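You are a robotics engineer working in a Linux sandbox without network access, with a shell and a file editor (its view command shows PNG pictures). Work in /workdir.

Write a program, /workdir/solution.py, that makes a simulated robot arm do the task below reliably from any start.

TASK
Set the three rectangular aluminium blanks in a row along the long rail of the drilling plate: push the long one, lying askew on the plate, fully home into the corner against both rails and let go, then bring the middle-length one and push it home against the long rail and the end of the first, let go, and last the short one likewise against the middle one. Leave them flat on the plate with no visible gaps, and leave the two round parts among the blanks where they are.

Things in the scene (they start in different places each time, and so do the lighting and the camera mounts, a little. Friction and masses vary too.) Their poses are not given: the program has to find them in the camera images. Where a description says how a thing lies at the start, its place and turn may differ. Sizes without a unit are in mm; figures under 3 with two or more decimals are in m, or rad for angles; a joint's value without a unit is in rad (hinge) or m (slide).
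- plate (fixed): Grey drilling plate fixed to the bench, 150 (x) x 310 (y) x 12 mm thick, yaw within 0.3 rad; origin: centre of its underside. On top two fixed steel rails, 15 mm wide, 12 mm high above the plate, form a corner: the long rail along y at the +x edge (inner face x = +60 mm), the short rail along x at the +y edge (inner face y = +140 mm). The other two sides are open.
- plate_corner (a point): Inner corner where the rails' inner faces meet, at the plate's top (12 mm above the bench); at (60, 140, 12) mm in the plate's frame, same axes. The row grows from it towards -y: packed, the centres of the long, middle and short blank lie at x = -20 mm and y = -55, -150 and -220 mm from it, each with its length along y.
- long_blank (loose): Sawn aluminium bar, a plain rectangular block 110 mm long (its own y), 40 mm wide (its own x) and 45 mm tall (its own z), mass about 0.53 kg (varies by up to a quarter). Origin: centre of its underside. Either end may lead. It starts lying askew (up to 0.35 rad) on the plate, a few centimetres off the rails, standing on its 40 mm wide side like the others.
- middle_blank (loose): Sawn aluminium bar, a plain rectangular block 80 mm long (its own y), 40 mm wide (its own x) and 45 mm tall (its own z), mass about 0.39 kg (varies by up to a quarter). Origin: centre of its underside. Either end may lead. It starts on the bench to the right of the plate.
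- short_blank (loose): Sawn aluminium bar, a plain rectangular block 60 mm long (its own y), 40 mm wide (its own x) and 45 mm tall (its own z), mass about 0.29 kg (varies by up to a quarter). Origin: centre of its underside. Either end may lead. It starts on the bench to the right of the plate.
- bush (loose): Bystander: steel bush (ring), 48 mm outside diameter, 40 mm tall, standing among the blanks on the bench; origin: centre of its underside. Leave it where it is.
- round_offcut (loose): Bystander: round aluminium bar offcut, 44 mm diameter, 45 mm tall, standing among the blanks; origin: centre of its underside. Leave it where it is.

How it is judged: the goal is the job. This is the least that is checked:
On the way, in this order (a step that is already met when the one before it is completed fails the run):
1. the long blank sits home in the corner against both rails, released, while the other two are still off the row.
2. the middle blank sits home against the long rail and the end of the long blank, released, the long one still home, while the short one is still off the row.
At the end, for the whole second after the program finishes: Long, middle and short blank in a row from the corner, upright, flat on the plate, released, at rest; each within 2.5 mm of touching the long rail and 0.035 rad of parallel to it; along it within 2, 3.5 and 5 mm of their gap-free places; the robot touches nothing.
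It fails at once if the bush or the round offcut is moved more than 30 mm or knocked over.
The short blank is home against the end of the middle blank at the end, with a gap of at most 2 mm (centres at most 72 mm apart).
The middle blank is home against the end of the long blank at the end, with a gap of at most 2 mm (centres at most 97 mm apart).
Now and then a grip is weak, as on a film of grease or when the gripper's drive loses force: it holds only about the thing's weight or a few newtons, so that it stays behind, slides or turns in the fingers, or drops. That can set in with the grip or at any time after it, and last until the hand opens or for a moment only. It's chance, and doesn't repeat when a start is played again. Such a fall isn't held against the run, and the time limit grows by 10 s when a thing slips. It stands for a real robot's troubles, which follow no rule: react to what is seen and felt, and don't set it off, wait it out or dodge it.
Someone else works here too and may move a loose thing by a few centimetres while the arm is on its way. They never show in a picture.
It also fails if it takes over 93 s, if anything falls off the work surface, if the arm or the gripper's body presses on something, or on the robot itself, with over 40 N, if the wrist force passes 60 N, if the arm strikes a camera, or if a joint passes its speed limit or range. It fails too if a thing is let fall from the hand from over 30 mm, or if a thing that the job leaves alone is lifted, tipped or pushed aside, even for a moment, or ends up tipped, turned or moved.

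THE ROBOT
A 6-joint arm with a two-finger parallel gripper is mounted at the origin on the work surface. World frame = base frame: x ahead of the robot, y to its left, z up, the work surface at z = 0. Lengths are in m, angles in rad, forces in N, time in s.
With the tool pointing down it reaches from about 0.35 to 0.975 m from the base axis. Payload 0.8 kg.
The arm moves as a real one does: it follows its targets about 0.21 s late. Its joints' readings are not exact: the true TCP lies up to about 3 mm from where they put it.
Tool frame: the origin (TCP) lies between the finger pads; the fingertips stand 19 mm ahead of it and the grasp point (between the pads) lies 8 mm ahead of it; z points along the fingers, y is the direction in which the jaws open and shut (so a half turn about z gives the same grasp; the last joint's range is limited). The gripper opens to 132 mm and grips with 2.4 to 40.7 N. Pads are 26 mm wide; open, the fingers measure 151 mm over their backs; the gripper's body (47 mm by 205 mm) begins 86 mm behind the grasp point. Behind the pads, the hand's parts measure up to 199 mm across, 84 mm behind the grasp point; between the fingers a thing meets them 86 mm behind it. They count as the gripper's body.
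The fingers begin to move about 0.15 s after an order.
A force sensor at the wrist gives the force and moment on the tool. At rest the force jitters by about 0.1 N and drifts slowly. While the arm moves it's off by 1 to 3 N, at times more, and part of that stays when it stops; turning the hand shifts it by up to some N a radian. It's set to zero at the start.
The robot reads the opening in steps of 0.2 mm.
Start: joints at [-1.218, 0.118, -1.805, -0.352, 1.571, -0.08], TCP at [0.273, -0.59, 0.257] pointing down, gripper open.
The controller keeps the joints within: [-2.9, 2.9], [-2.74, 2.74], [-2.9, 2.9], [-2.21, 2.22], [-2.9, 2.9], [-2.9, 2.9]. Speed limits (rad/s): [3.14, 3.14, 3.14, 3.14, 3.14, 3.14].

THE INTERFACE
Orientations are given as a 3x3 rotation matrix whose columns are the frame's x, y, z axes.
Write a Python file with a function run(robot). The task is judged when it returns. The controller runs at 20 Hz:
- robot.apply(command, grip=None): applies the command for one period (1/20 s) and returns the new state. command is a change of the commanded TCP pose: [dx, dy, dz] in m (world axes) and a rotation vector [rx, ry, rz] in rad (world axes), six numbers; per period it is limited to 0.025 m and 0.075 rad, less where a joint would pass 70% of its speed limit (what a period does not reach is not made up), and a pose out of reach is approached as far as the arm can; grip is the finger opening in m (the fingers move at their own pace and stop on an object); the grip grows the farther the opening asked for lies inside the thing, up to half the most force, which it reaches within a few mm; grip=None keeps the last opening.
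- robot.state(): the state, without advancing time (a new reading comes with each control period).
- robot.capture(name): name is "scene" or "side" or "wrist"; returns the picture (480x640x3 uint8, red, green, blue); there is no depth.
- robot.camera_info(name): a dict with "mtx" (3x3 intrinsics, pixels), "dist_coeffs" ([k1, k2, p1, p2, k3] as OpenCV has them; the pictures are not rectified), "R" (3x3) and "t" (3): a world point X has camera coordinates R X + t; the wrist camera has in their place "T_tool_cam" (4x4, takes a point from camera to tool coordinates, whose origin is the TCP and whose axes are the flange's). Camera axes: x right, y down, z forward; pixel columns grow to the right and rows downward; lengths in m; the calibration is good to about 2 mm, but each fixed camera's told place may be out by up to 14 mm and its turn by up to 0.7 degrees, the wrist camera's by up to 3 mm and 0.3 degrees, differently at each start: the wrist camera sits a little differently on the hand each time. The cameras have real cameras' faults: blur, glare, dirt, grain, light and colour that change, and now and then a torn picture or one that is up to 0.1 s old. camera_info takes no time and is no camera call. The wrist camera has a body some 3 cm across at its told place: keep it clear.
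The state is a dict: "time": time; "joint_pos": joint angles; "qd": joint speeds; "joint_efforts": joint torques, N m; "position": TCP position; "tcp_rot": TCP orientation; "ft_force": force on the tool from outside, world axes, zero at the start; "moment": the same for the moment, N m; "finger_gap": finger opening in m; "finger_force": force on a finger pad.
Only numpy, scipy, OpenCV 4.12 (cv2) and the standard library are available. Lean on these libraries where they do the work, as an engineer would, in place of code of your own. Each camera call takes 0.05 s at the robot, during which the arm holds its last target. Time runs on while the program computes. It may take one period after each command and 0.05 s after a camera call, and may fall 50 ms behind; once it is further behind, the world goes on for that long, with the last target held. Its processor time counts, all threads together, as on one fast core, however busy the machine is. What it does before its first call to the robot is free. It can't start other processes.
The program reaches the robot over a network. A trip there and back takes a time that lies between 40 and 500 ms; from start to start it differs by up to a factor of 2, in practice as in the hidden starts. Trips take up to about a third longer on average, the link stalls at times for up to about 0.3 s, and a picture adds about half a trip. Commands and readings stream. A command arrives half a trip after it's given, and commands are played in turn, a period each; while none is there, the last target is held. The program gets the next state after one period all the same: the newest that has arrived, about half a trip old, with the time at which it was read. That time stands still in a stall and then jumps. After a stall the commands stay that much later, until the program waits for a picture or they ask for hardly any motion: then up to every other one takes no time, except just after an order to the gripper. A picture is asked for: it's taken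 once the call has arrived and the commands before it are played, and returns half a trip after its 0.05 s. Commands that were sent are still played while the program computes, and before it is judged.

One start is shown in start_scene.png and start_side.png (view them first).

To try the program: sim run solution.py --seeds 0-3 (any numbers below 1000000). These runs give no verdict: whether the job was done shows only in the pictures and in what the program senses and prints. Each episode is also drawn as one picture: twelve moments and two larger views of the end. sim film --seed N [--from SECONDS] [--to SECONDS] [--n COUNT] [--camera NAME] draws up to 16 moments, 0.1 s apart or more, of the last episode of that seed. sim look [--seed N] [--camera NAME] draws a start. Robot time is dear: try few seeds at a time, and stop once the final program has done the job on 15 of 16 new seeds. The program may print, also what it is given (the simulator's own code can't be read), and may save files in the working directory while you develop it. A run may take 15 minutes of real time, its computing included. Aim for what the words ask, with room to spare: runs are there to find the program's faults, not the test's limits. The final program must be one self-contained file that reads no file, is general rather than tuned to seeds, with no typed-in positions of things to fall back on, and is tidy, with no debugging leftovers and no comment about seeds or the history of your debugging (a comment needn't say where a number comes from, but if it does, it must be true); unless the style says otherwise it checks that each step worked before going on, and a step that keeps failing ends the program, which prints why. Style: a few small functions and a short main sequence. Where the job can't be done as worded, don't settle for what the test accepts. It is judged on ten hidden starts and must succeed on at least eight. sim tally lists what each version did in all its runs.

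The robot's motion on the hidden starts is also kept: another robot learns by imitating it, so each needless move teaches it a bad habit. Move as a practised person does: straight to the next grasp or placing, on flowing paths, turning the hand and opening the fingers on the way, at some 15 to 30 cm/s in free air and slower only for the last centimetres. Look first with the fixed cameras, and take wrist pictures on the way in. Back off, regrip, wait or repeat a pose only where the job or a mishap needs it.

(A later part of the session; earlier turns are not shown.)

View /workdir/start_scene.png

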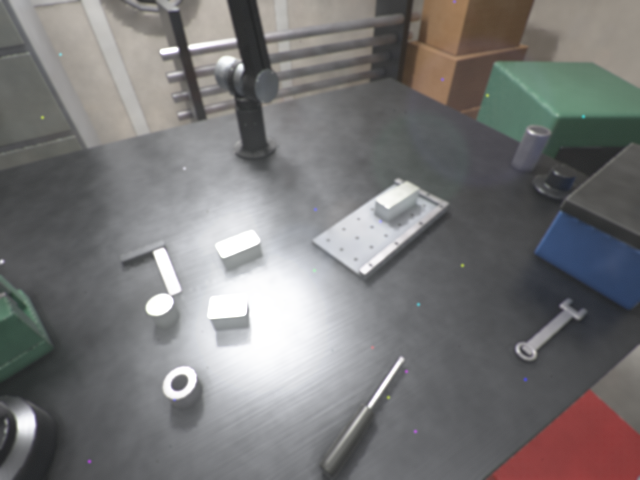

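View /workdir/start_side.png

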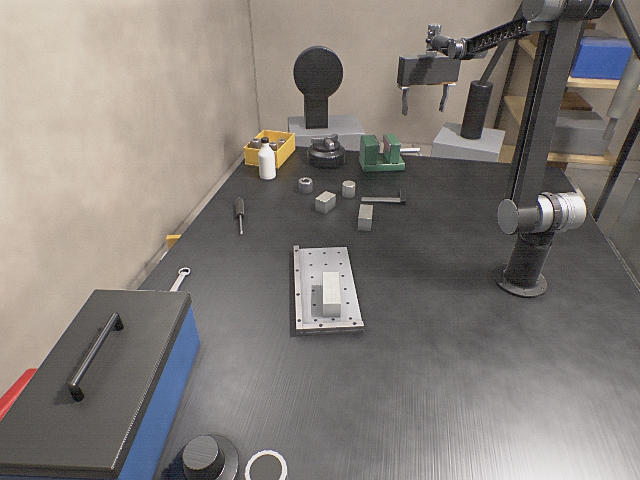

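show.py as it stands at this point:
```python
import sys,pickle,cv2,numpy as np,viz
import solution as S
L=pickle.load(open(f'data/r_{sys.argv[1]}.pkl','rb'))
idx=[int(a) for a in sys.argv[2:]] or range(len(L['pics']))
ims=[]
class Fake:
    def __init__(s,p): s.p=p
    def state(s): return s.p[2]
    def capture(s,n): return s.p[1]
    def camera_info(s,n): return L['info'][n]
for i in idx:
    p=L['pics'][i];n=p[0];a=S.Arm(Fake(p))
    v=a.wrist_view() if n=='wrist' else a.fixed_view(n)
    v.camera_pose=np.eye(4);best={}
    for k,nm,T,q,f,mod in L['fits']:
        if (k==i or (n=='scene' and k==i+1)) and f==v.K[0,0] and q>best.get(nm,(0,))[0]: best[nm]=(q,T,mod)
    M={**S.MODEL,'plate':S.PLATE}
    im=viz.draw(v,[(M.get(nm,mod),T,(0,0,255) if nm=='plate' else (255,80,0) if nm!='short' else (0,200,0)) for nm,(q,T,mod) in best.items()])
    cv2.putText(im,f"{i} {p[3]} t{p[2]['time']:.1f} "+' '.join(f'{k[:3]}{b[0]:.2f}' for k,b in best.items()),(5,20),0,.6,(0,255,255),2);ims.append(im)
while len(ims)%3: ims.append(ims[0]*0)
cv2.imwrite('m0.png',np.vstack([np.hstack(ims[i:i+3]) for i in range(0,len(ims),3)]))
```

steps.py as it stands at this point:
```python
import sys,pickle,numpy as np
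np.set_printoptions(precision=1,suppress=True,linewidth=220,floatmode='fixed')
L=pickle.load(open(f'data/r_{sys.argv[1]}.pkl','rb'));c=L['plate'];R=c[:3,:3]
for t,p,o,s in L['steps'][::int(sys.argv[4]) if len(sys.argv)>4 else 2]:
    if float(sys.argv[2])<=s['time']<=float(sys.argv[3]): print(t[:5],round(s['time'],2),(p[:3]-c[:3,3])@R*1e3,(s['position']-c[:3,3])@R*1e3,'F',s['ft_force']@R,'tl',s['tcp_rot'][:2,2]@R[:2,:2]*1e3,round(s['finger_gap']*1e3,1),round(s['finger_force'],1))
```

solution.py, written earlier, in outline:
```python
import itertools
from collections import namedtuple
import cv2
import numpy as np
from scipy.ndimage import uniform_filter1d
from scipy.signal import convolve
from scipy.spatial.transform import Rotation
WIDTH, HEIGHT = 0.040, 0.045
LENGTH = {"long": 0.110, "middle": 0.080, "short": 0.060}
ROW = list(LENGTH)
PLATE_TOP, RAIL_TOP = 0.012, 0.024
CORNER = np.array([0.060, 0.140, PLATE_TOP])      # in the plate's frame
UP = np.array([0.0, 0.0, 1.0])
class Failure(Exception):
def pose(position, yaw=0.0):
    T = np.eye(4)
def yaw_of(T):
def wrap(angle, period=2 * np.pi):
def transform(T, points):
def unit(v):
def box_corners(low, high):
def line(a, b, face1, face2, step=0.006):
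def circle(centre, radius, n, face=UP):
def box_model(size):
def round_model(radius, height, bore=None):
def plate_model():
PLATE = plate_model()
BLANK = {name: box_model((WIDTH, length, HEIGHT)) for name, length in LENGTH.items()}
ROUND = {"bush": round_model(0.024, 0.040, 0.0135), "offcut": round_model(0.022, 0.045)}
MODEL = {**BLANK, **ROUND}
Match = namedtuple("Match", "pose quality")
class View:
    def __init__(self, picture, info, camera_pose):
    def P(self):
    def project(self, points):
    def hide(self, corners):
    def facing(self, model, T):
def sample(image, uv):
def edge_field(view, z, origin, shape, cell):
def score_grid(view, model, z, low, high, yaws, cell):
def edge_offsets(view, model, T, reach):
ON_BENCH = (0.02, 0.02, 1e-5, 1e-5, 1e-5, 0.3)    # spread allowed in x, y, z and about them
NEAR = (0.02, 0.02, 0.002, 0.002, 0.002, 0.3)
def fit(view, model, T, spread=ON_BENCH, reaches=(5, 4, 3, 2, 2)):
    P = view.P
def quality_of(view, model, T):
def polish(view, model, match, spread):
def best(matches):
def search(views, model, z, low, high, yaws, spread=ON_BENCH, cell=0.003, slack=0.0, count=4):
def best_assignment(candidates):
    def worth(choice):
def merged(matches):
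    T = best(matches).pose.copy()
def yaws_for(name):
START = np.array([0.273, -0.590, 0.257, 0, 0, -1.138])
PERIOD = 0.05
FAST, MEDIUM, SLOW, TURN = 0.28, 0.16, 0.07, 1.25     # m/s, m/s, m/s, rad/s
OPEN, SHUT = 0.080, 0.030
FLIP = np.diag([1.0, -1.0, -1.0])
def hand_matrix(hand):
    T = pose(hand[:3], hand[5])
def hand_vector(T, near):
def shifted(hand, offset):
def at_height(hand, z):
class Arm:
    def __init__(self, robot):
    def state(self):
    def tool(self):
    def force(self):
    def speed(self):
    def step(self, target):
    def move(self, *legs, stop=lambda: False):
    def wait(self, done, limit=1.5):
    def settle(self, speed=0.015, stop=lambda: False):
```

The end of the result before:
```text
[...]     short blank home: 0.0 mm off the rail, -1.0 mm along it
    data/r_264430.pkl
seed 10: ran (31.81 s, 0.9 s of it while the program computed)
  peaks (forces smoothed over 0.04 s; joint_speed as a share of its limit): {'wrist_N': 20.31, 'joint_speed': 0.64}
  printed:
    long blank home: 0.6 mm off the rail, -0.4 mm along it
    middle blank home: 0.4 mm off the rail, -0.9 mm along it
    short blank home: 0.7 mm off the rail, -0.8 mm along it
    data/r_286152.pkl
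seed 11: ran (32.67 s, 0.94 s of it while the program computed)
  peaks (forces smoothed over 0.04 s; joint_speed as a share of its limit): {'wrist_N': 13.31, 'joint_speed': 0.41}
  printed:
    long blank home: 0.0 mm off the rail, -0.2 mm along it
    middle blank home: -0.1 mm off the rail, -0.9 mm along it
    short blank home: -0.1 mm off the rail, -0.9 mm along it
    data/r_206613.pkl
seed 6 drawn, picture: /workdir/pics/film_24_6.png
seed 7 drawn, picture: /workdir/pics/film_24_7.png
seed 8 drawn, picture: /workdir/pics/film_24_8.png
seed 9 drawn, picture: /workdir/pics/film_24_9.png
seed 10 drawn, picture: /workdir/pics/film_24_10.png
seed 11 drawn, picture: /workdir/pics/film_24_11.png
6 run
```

```bash
cd /workdir; cat > ev.py <<'E'
import sys,pickle
print('\n'.join(pickle.load(open(f'data/r_{sys.argv[1]}.pkl','rb'))['ev']))
E
python3 ev.py 264430; python3 show.py 264430 5 6 7 8 9 10; python3 steps.py 222307 6.5 9.5
```

View /workdir/m0.png

View /workdir/pics/film_24_9.png

```text
  0.0-  0.6 survey [] -> True 
  4.5-  4.7 see ['long'] -> True xyz [539.2 170.7  14. ] R2 [0.    0.001 1.   ] off [ 43.3  22.1 293. ]
  0.6-  4.7 find ['long'] -> None 
  4.7-  6.5 grasp ['long'] -> xyz [ 0.2  0.  42. ] R2 [ 0.  0. -1.] 
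  6.5-  6.6 see_held ['long'] -> xyz [-0.5  1.  43.9] R2 [-0.002  0.001 -1.   ] 
  6.6-  8.5 push_home ['long'] -> True 
  8.5-  9.7 let_go ['long'] -> None 
  9.7-  9.9 see ['long'] -> True xyz [577.6 199.3  14.1] R2 [-0.001  0.002  1.   ] off [ 0.4 -0.6 -2.1]
 12.7- 13.0 see ['middle'] -> True xyz [ 539.8 -412.     0.8] R2 [-0.  0.  1.] off [  136.4   501.5 -1102. ]
  9.9- 13.0 find ['middle'] -> None 
 13.0- 15.0 grasp ['middle'] -> xyz [-0.8  0.  41.7] R2 [ 0.  0. -1.] 
 15.0- 15.6 carry ['middle'] -> False 
 15.6- 16.8 let_go ['middle'] -> None 
 16.8- 17.1 see ['middle'] -> True xyz [ 535.6 -406.7    1.1] R2 [-0.  0.  1.] off [  139.7   495.6 -1101.5]
 17.1- 18.9 grasp ['middle'] -> xyz [-0.3  0.  41.7] R2 [ 0.  0. -1.] 
 18.9- 22.2 carry ['middle'] -> True 
 22.2- 22.3 see_held ['middle'] -> xyz [-0.4  1.  42. ] R2 [-0.003  0.002 -1.   ] 
 22.3- 23.7 push_home ['middle'] -> True 
 23.7- 24.9 let_go ['middle'] -> None 
 24.9- 25.1 see ['middle'] -> True xyz [593.6 104.1  14.1] R2 [-0.001  0.006  1.   ] off [ 0.  -1.  -0.9]
 27.0- 27.2 see ['short'] -> True xyz [ 633.9 -195.8   -0.7] R2 [ 0. -0.  1.] off [  8.5 231.4 367.2]
 25.1- 27.2 find ['short'] -> None 
 27.2- 29.1 grasp ['short'] -> xyz [ 0.3  0.  41.8] R2 [ 0.  0. -1.] 
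 29.1- 31.4 carry ['short'] -> True 
 31.4- 31.5 see_held ['short'] -> xyz [-0.4  0.5 40.9] R2 [-0.003 -0.    -1.   ] 
 31.5- 33.3 push_home ['short'] -> True 
 33.3- 34.4 let_go ['short'] -> None 
 34.4- 34.6 see ['short'] -> True xyz [604.6  36.6  13.4] R2 [-0.     0.003  1.   ] off [ 0. -1.  2.]
push_ 6.72 [-6.8 58.7 53.7] [-6.3 57.7 54.6] F [-0.2 -0.7  0.1] tl [ 3.2 -2.2] 40.0 20.3
push_ 6.82 [-5.2 59.7 53.8] [-6.2 57.7 54.6] F [-0.1 -0.6  0.5] tl [ 3.0 -1.9] 40.0 20.3
push_ 6.92 [-1.0 62.2 54.2] [-6.2 57.8 54.6] F [-1.6 -1.7  2.7] tl [ 2.8 -1.7] 40.0 20.3
push_ 7.02 [ 4.7 65.6 54.6] [-5.4 58.2 54.6] F [-2.3 -2.3  6.9] tl [ 4.2 -0.6] 40.0 20.3
push_ 7.12 [10.6 69.0 55.1] [-2.8 59.6 54.6] F [-2.1 -1.8  7.4] tl [ 4.1 -0.6] 40.0 20.3
push_ 7.22 [16.4 72.4 55.5] [ 1.4 61.8 54.6] F [-2.5 -1.9  6.4] tl [ 3.6 -1.3] 40.0 20.3
push_ 7.32 [22.2 75.9 56.0] [ 6.5 64.5 54.6] F [-3.6 -2.8  5.5] tl [ 2.8 -1.6] 40.0 20.3
push_ 7.42 [28.0 79.3 56.4] [11.9 67.4 54.7] F [-1.7 -2.5  5.1] tl [ 1.8 -1.7] 40.0 20.3
push_ 7.51 [33.3 82.4 56.9] [17.0 70.2 54.7] F [-1.3 -2.0  4.2] tl [ 0.8 -1.8] 40.0 20.3
push_ 7.62 [36.2 84.1 57.1] [23.0 73.5 54.8] F [-1.5 -2.6  5.1] tl [-0.4 -1.8] 40.0 20.3
push_ 7.72 [36.7 84.5 57.1] [28.0 76.2 54.8] F [-1.5 -1.8  3.2] tl [-1.3 -1.9] 40.0 20.3
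push_ 7.82 [36.8 88.0 57.1] [31.7 78.1 54.8] F [-2.0 -1.7  3.6] tl [-2.8 -2.0] 40.0 20.3
push_ 7.92 [36.8 91.5 57.1] [34.2 79.4 54.9] F [-1.7 -2.1  2.6] tl [-4.3 -2.1] 40.0 20.3
push_ 8.02 [36.8 95.0 57.1] [36.2 80.9 54.9] F [-0.3 -2.7  1.4] tl [-3.0 -5.3] 40.0 20.3
push_ 8.12 [37.5 97.0 57.1] [36.1 85.4 54.9] F [ 0.2 -1.6  0.4] tl [-3.6 -4.4] 40.0 20.3
push_ 8.22 [39.1 99.0 57.1] [36.8 86.4 55.0] F [-3.2 -6.6  2.8] tl [ -1.0 -13.4] 40.0 20.3
push_ 8.32 [40.6 99.0 57.1] [38.2 86.6 55.0] F [-3.8 -8.6  4.5] tl [  3.5 -21.2] 40.0 20.3
push_ 8.42 [41.6 99.0 57.1] [38.7 86.6 54.7] F [ -8.8 -11.8  10.3] tl [  3.1 -25.2] 40.0 20.3
let_g 8.52 [40.6 94.0 56.1] [38.8 86.6 54.7] F [-13.7 -14.8  15.3] tl [  1.2 -26.9] 40.0 20.3
let_g 8.62 [39.4 89.3 55.2] [38.8 86.7 54.6] F [-15.4 -15.6  16.5] tl [  0.2 -27.6] 40.0 20.3
let_g 8.72 [39.1 88.2 55.3] [37.2 96.7 54.9] F [ 3.0  3.3 -3.3] tl [-14.7  14.6] 43.3 1.2
let_g 8.82 [39.1 88.1 59.5] [36.5 99.4 56.3] F [ 2.4 -0.7  0.1] tl [ 0.4 -5.5] 60.6 0.0
let_g 8.92 [39.0 87.8 71.2] [34.2 98.4 54.5] F [-0.8 -0.7 -0.8] tl [-6.3 -8.5] 76.8 0.0
let_g 9.02 [38.9 87.3 86.8] [36.0 95.0 57.2] F [-2.0  0.5  0.3] tl [-10.2  -4.1] 79.6 0.0
let_g 9.12 [ 38.8  86.9 102.4] [37.7 88.6 64.2] F [ 0.0 -1.1 -0.1] tl [ -7.7 -15.0] 80.0 0.0
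let_g 9.22 [ 38.8  86.6 114.1] [40.2 82.9 77.7] F [ 1.3 -2.1 -1.3] tl [  2.3 -24.8] 80.0 0.0
let_g 9.32 [ 38.7  86.5 118.4] [36.7 86.2 90.8] F [-0.6 -1.2 -0.2] tl [-7.5 -6.2] 80.0 0.0
let_g 9.42 [ 38.7  86.5 118.7] [ 37.5  88.2 105.4] F [-0.6 -0.6  0.8] tl [ 0.2 -2.8] 80.0 0.0
```

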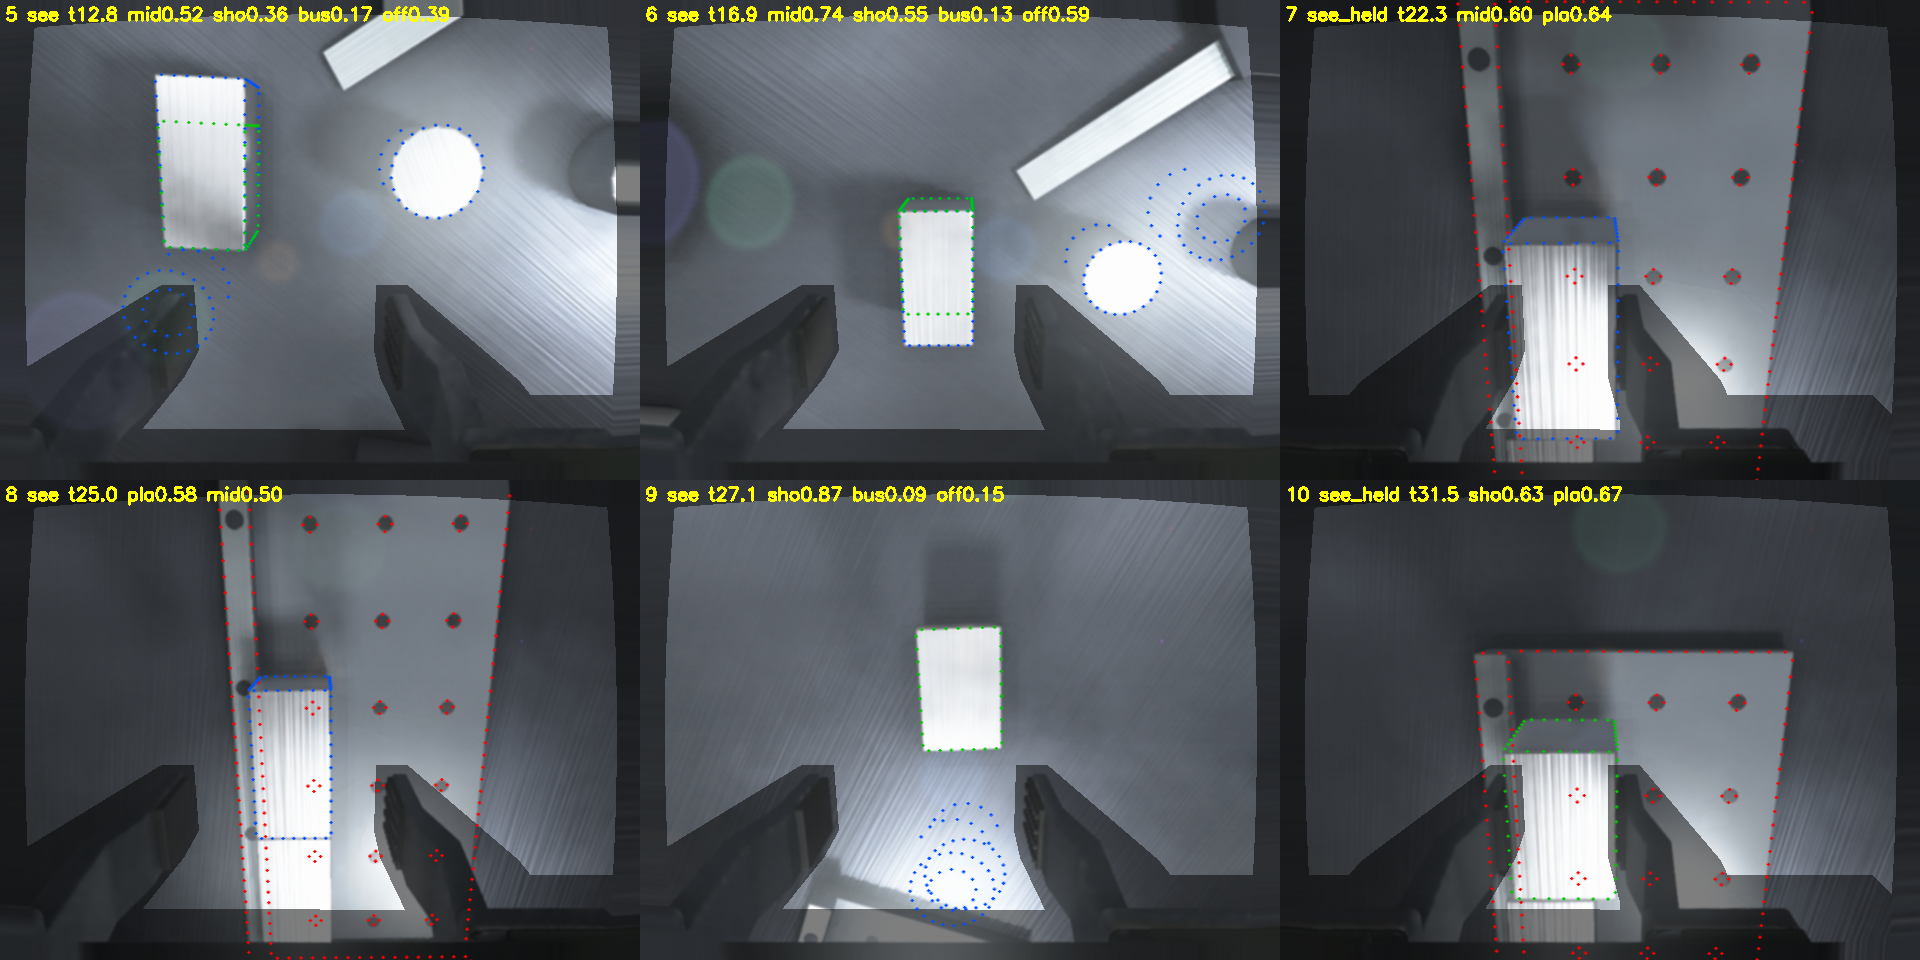

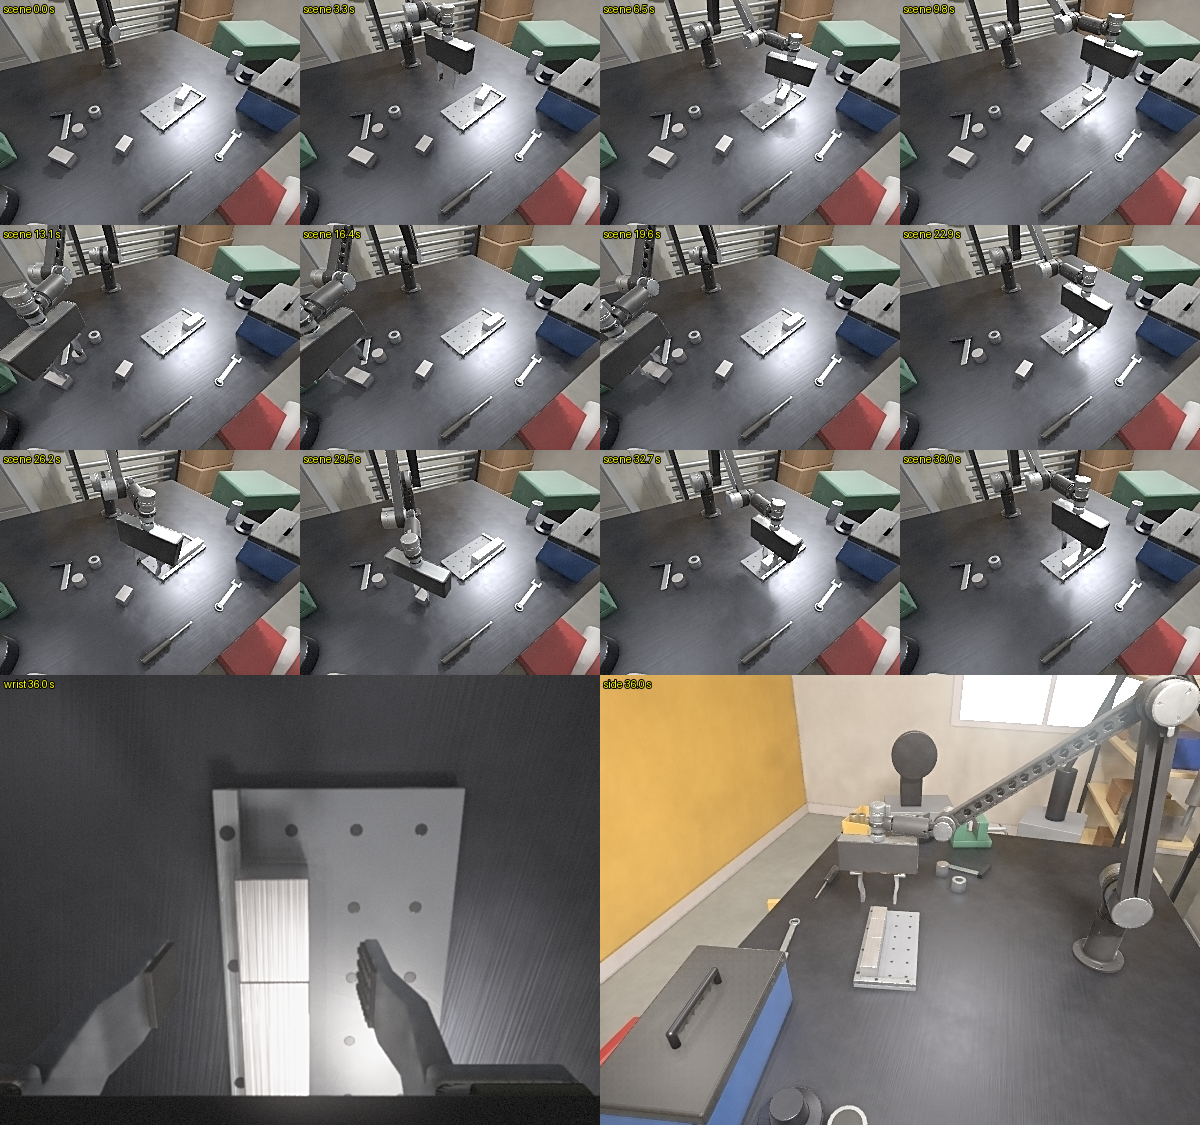

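```bash
cd /workdir; python3 steps.py 264430 12.0 16.3 1 | cut -c1-150; python3 - <<'E'
import pickle,numpy as np
L=pickle.load(open('data/r_264430.pkl','rb'))
import solution as S
for n in ('scene','side'):
    i=L['info'][n];T=np.eye(4);T[:3,:3]=i['R'];T[:3,3]=i['t']
    for k,nm,M,q,f,_ in L['fits']:
        if k==1 and f==i['mtx'][0,0] and q>.25: print(n,nm,((np.linalg.inv(T)@M)[:3,3]*1e3).round(0),round(q,2))
print(L['plate'][:3,3])
E
```

```text
find 12.04 [ -64.4 -441.4  102.6] [ -53.4 -380.9  108.5] F [-2.2 -2.6 -0.1] tl [ 4.7 -2.4] 80.0 0.0
find 12.08 [ -65.4 -446.4  102.4] [ -55.6 -391.9  108.2] F [-2.2 -0.3 -0.6] tl [ 4.5 -2.7] 80.0 0.0
find 12.13 [ -65.8 -448.6  102.4] [ -58.5 -404.9  107.9] F [-2.2  0.3 -1.1] tl [ 4.0 -3.6] 80.0 0.0
find 12.19 [ -65.9 -449.1  102.3] [ -62.3 -419.2  107.5] F [-2.4 -2.0 -1.3] tl [ 3.7 -4.1] 80.0 0.0
find 12.24 [ -65.9 -449.1  102.3] [ -66.0 -430.8  107.1] F [-1.1 -2.3 -0.6] tl [ 3.6 -4.0] 80.0 0.0
find 12.28 [ -65.9 -449.1  102.3] [ -70.0 -440.2  106.6] F [-0.9 -1.9  0.5] tl [-1.3 -8.4] 80.0 0.0
find 12.33 [ -65.9 -449.1  102.3] [ -72.3 -446.5  105.9] F [-2.7 -2.2  0.1] tl [ -8.2 -13.9] 80.0 0.0
find 12.39 [ -65.9 -449.1  102.3] [ -67.4 -444.5  104.9] F [-0.9  0.1  0.0] tl [7.7 3.9] 80.0 0.0
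find 12.44 [ -65.9 -449.1  102.3] [ -66.7 -445.2  104.1] F [-1.8 -1.0 -0.1] tl [2.4 0.3] 80.0 0.0
find 12.48 [ -65.9 -449.1  102.3] [ -66.6 -445.9  103.7] F [-2.5 -0.5 -0.4] tl [-2.7 -3.9] 80.0 0.0
find 12.53 [ -65.9 -449.1  102.3] [ -65.4 -445.5  103.4] F [-1.8 -1.3 -0.4] tl [-1.2 -1.9] 80.0 0.0
find 12.58 [ -65.9 -449.1  102.3] [ -64.0 -444.8  103.2] F [-1.3 -1.0 -0.1] tl [3.1 2.5] 80.0 0.0
find 12.64 [ -65.9 -449.1  102.3] [ -63.3 -444.7  103.0] F [-1.7 -0.7 -0.5] tl [4.4 4.0] 80.0 0.0
find 12.68 [ -65.9 -449.1  102.3] [ -63.6 -445.2  102.9] F [-1.8 -1.0 -0.1] tl [2.0 1.9] 80.0 0.0
grasp 13.03 [ -66.1 -449.4  102.3] [ -65.8 -448.4  102.7] F [-1.7 -0.9 -0.4] tl [0.3 0.3] 80.0 0.0
grasp 13.07 [ -66.6 -450.5  102.0] [ -65.9 -448.6  102.7] F [-1.8 -0.9 -0.0] tl [0.3 0.3] 80.0 0.0
grasp 13.12 [ -67.9 -453.1  101.5] [ -66.1 -448.8  102.7] F [-1.7 -1.2  0.2] tl [0.3 0.3] 80.0 0.0
grasp 13.18 [ -70.0 -457.4  100.6] [ -66.2 -449.1  102.7] F [-2.0 -1.5 -0.2] tl [0.4 0.4] 80.0 0.0
grasp 13.22 [ -72.8 -463.3   99.3] [ -66.4 -449.6  102.6] F [-2.0 -1.8 -0.4] tl [0.3 0.4] 80.0 0.0
grasp 13.28 [ -76.0 -469.9   97.9] [ -66.6 -450.3  102.3] F [-1.6 -1.2 -0.3] tl [0.3 0.7] 80.0 0.0
grasp 13.32 [ -79.3 -476.9   96.4] [ -66.5 -451.2  101.8] F [-1.1 -0.4  0.3] tl [4.5 5.5] 80.0 0.0
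grasp 13.38 [ -82.7 -483.8   94.9] [ -69.5 -456.0  100.8] F [-2.0 -0.8 -0.4] tl [0.0 2.4] 80.0 0.0
grasp 13.43 [ -86.0 -490.8   93.4] [ -71.6 -460.0   99.8] F [-2.2 -0.4  0.3] tl [-0.4  3.0] 80.0 0.0
grasp 13.47 [ -89.3 -497.5   91.7] [ -74.4 -465.6   98.6] F [-2.6  0.3 -0.5] tl [-1.2  2.1] 80.0 0.0
grasp 13.53 [ -92.1 -503.3   89.5] [ -77.1 -471.5   97.5] F [-1.4  0.1 -0.1] tl [-0.4  2.2] 80.0 0.0
grasp 13.57 [ -94.2 -507.6   86.2] [ -80.2 -478.0   96.3] F [-1.8  0.1 -0.9] tl [-0.4  1.4] 80.0 0.0
grasp 13.62 [ -95.4 -510.2   81.7] [ -83.5 -484.8   94.9] F [-1.2 -0.4 -0.2] tl [-0.7  0.4] 80.0 0.0
grasp 13.68 [ -96.0 -511.3   76.4] [ -86.7 -491.4   93.3] F [-1.4 -1.2 -0.6] tl [-1.2 -1.0] 80.0 0.0
grasp 13.73 [ -96.1 -511.6   70.8] [ -90.5 -498.7   90.8] F [-1.2 -0.8  0.1] tl [-1.7 -2.5] 80.0 0.0
grasp 13.78 [ -96.1 -511.5   65.7] [ -93.3 -503.5   88.4] F [-1.9 -0.3  0.9] tl [-1.7 -3.1] 80.0 0.0
grasp 13.82 [ -96.1 -511.5   61.4] [ -96.7 -508.6   84.7] F [-1.5 -1.2 -0.2] tl [-1.7 -3.0] 80.0 0.0
grasp 13.88 [ -96.1 -511.5   57.8] [-100.6 -513.2   80.2] F [-2.0 -0.8  0.4] tl [-3.8 -3.8] 80.0 0.0
grasp 13.93 [ -96.1 -511.5   54.6] [-103.6 -516.2   75.4] F [-4.2 -3.5 -0.5] tl [-14.6 -10.9] 80.0 0.0
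grasp 13.97 [ -96.1 -511.5   51.4] [ -98.7 -513.0   71.0] F [-0.6 -0.9  0.1] tl [3.2 3.5] 80.0 0.0
grasp 14.03 [ -96.1 -511.5   48.3] [ -96.2 -512.1   67.6] F [-2.5 -0.7  0.2] tl [3.9 1.8] 80.0 0.0
grasp 14.08 [ -96.1 -511.5   45.3] [ -95.1 -512.3   64.0] F [-2.6 -0.5  0.8] tl [-3.3 -6.9] 80.0 0.0
grasp 14.12 [ -96.1 -511.5   42.7] [ -92.5 -510.7   61.3] F [-1.9 -0.6  0.3] tl [ 2.4 -3.3] 80.0 0.0
grasp 14.18 [ -96.1 -511.4   40.7] [ -89.8 -509.1   58.3] F [-0.8  0.3 -0.3] tl [12.7  4.3] 80.0 0.0
grasp 14.23 [ -96.1 -511.4   39.5] [ -92.5 -512.4   55.1] F [-2.8 -1.4  0.0] tl [ 1.9 -6.5] 80.0 0.0
grasp 14.28 [ -96.1 -511.4   39.0] [ -94.0 -514.4   52.6] F [-1.9 -1.1 -0.4] tl [ -0.4 -10.1] 80.0 0.0
grasp 14.32 [ -96.1 -511.4   38.9] [ -94.1 -514.3   50.2] F [-1.3 -1.0 -0.0] tl [ 5.0 -5.0] 80.0 0.0
grasp 14.38 [ -96.1 -511.4   38.9] [ -95.6 -514.1   46.5] F [-1.2 -1.3 -1.0] tl [ 6.6 -0.1] 80.0 0.0
grasp 14.43 [ -96.1 -511.4   38.9] [ -97.4 -514.7   44.4] F [-1.6 -1.4 -0.2] tl [ 2.7 -0.9] 80.0 0.0
grasp 14.48 [ -96.1 -511.4   38.9] [ -99.5 -515.9   42.6] F [-1.8 -0.9 -0.3] tl [-2.4 -4.1] 80.0 0.0
grasp 14.53 [ -96.1 -511.4   38.9] [ -99.9 -516.1   41.8] F [-1.5 -1.0 -0.2] tl [-4.5 -6.2] 80.0 0.0
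grasp 14.57 [ -96.1 -511.4   38.9] [ -98.3 -514.7   41.4] F [-1.1 -1.0 -0.4] tl [ 1.8 -1.3] 80.0 0.0
grasp 14.62 [ -96.1 -511.4   38.9] [ -96.9 -513.2   40.9] F [-1.3 -0.8 -0.5] tl [6.8 3.2] 80.0 0.0
grasp 14.68 [ -96.1 -511.4   38.9] [ -97.3 -513.1   40.4] F [-1.9 -1.1 -0.2] tl [2.3 0.2] 80.0 0.0
grasp 14.72 [ -96.1 -511.4   38.9] [ -97.5 -513.0   40.1] F [-2.1 -1.0 -0.3] tl [-0.6 -1.8] 80.0 0.0
grasp 14.78 [ -96.1 -511.4   38.9] [ -97.2 -512.6   40.0] F [-1.5 -0.8  0.0] tl [-0.4 -1.5] 75.6 0.0
grasp 14.82 [ -96.1 -511.4   38.9] [ -97.0 -512.4   39.9] F [-2.3 -0.9 -0.2] tl [-0.3 -1.4] 67.2 0.0
grasp 14.88 [ -96.1 -511.4   38.9] [ -96.9 -512.2   39.8] F [-2.3 -0.7  0.4] tl [-0.3 -1.2] 57.6 0.0
grasp 14.93 [ -96.1 -511.4   38.9] [ -96.8 -512.0   39.7] F [-1.8 -0.8 -0.0] tl [-0.5 -1.1] 47.5 0.0
grasp 14.98 [ -96.1 -511.4   38.9] [ -96.7 -511.9   39.6] F [-1.8 -1.1 -0.8] tl [-0.6 -1.3] 40.0 20.3
grasp 15.03 [ -96.1 -511.4   38.9] [ -96.7 -511.9   39.6] F [-1.8 -1.0 -0.3] tl [-0.8 -1.4] 40.0 20.3
carry 15.07 [ -96.1 -511.4   39.2] [ -96.7 -511.9   39.6] F [-2.1 -0.6  0.1] tl [-0.8 -1.5] 40.0 20.3
carry 15.12 [ -96.1 -511.4   40.4] [ -96.7 -511.9   39.6] F [-2.2 -1.1  0.1] tl [-0.9 -1.6] 40.0 20.3
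carry 15.18 [ -96.1 -511.5   43.3] [ -96.7 -511.9   39.6] F [-1.6 -1.1  0.3] tl [-1.0 -1.9] 40.0 19.1
carry 15.22 [ -96.1 -511.5   48.0] [ -96.7 -511.9   39.6] F [-1.8 -1.2 -0.1] tl [-1.2 -2.2] 40.0 18.0
carry 15.28 [ -96.1 -511.5   54.3] [ -96.7 -511.9   39.6] F [-1.6 -1.0 -0.2] tl [-1.3 -2.2] 40.0 17.9
carry 15.32 [ -96.1 -511.5   61.6] [ -96.7 -511.9   39.6] F [-1.5 -1.6 -0.3] tl [-1.8 -1.8] 40.0 17.9
carry 15.38 [ -96.1 -511.5   69.1] [ -97.2 -511.4   39.7] F [-1.0 -2.2 -0.6] tl [-3.7  1.2] 40.0 17.9
carry 15.43 [ -96.1 -511.6   76.6] [ -98.9 -509.3   40.0] F [-1.3 -0.8 -2.8] tl [-8.5  8.8] 40.0 17.9
carry 15.47 [ -96.1 -511.6   84.2] [-100.6 -507.5   41.6] F [-2.5 -1.1 -4.0] tl [-13.5  14.1] 40.0 17.9
carry 15.53 [ -96.0 -511.1   91.4] [-100.6 -507.3   47.0] F [-2.4 -0.4 -3.4] tl [-12.6  14.2] 40.0 17.9
carry 15.58 [ -95.4 -509.0   97.8] [-100.1 -507.4   55.5] F [-2.4 -0.3 -1.1] tl [-9.7 11.9] 39.8 17.9
carry 15.63 [ -94.1 -504.0  102.5] [-100.0 -507.7   63.0] F [-2.8 -0.2  1.9] tl [-8.8  9.7] 37.0 0.0
let_g 15.68 [ -96.5 -505.5   86.7] [ -99.3 -508.6   70.7] F [-1.6 -0.2  0.0] tl [-6.7  6.9] 32.9 0.0
let_g 15.73 [ -97.9 -506.4   77.2] [ -97.8 -509.9   81.9] F [-1.5 -1.0  1.0] tl [-1.4  1.4] 30.9 0.0
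let_g 15.78 [ -98.7 -506.9   71.5] [ -96.9 -510.7   88.4] F [-3.1 -0.9  2.0] tl [ 1.0 -4.3] 30.4 0.0
let_g 15.82 [ -99.2 -507.2   68.1] [ -95.0 -510.4   91.8] F [-1.6 -1.4  2.7] tl [ 6.1 -5.8] 30.1 0.0
let_g 15.88 [ -99.3 -507.2   68.4] [ -94.7 -507.8   89.4] F [-1.0 -2.6 -0.2] tl [4.8 0.9] 33.4 0.0
let_g 15.93 [ -99.3 -507.2   69.6] [ -94.5 -505.8   86.0] F [-2.3 -0.5 -1.2] tl [2.2 5.1] 42.8 0.0
let_g 15.97 [ -99.3 -507.3   72.4] [ -92.5 -506.9   85.7] F [-1.1 -0.8 -0.1] tl [5.7 0.2] 50.7 0.0
let_g 16.03 [ -99.4 -507.3   77.0] [ -91.0 -507.3   84.4] F [-2.1 -1.9  0.4] tl [ 7.5 -2.8] 62.5 0.0
let_g 16.07 [ -99.4 -507.4   83.1] [ -91.5 -506.1   81.7] F [-2.1 -0.8  0.3] tl [ 4.5 -0.1] 71.1 0.0
let_g 16.13 [ -99.5 -507.5   90.2] [ -93.1 -503.9   78.0] F [-1.7 -0.1 -1.4] tl [-1.2  5.2] 77.3 0.0
let_g 16.18 [ -99.6 -507.6   97.6] [ -93.6 -503.4   77.5] F [-2.4 -0.4 -1.1] tl [-2.2  5.7] 79.0 0.0
let_g 16.23 [ -99.7 -507.7  104.9] [ -93.2 -504.0   78.6] F [-1.2 -1.3 -0.0] tl [-1.8  5.1] 79.6 0.0
let_g 16.27 [ -99.8 -507.7  112.0] [ -94.3 -502.5   79.2] F [-0.9 -0.4  0.4] tl [-0.8 13.7] 79.8 0.0
scene middle [ 553. -394.    0.] 0.35
scene short [ 626. -188.    0.] 0.33
scene short [ 561. -388.    0.] 0.29
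scene bush [ 399. -232.    0.] 0.58
scene bush [ 462. -318.    0.] 0.38
scene offcut [ 467. -318.    0.] 0.64
scene offcut [ 406. -230.    0.] 0.32
side plate [550. 139.  -0.] 0.4
side plate [547. 154.  -0.] 0.4
side middle [ 568. -374.   -0.] 0.27
side middle [ 559. -337.   -0.] 0.47
side middle [ 631. -148.   -0.] 0.35
side short [ 629. -141.   -0.] 0.5
side short [ 553. -342.   -0.] 0.35
side short [607. -85.  -0.] 0.34
side bush [ 412. -187.   -0.] 0.6
side bush [ 484. -276.   -0.] 0.3
side bush [ 575. -338.   -0.] 0.31
side bush [ 632. -159.   -0.] 0.26
side offcut [ 475. -266.   -0.] 0.51
side offcut [ 410. -179.   -0.] 0.77
side offcut [ 630. -148.   -0.] 0.29
side offcut [ 574. -326.   -0.] 0.39
[0.5524606  0.10811705 0.00109339]
```

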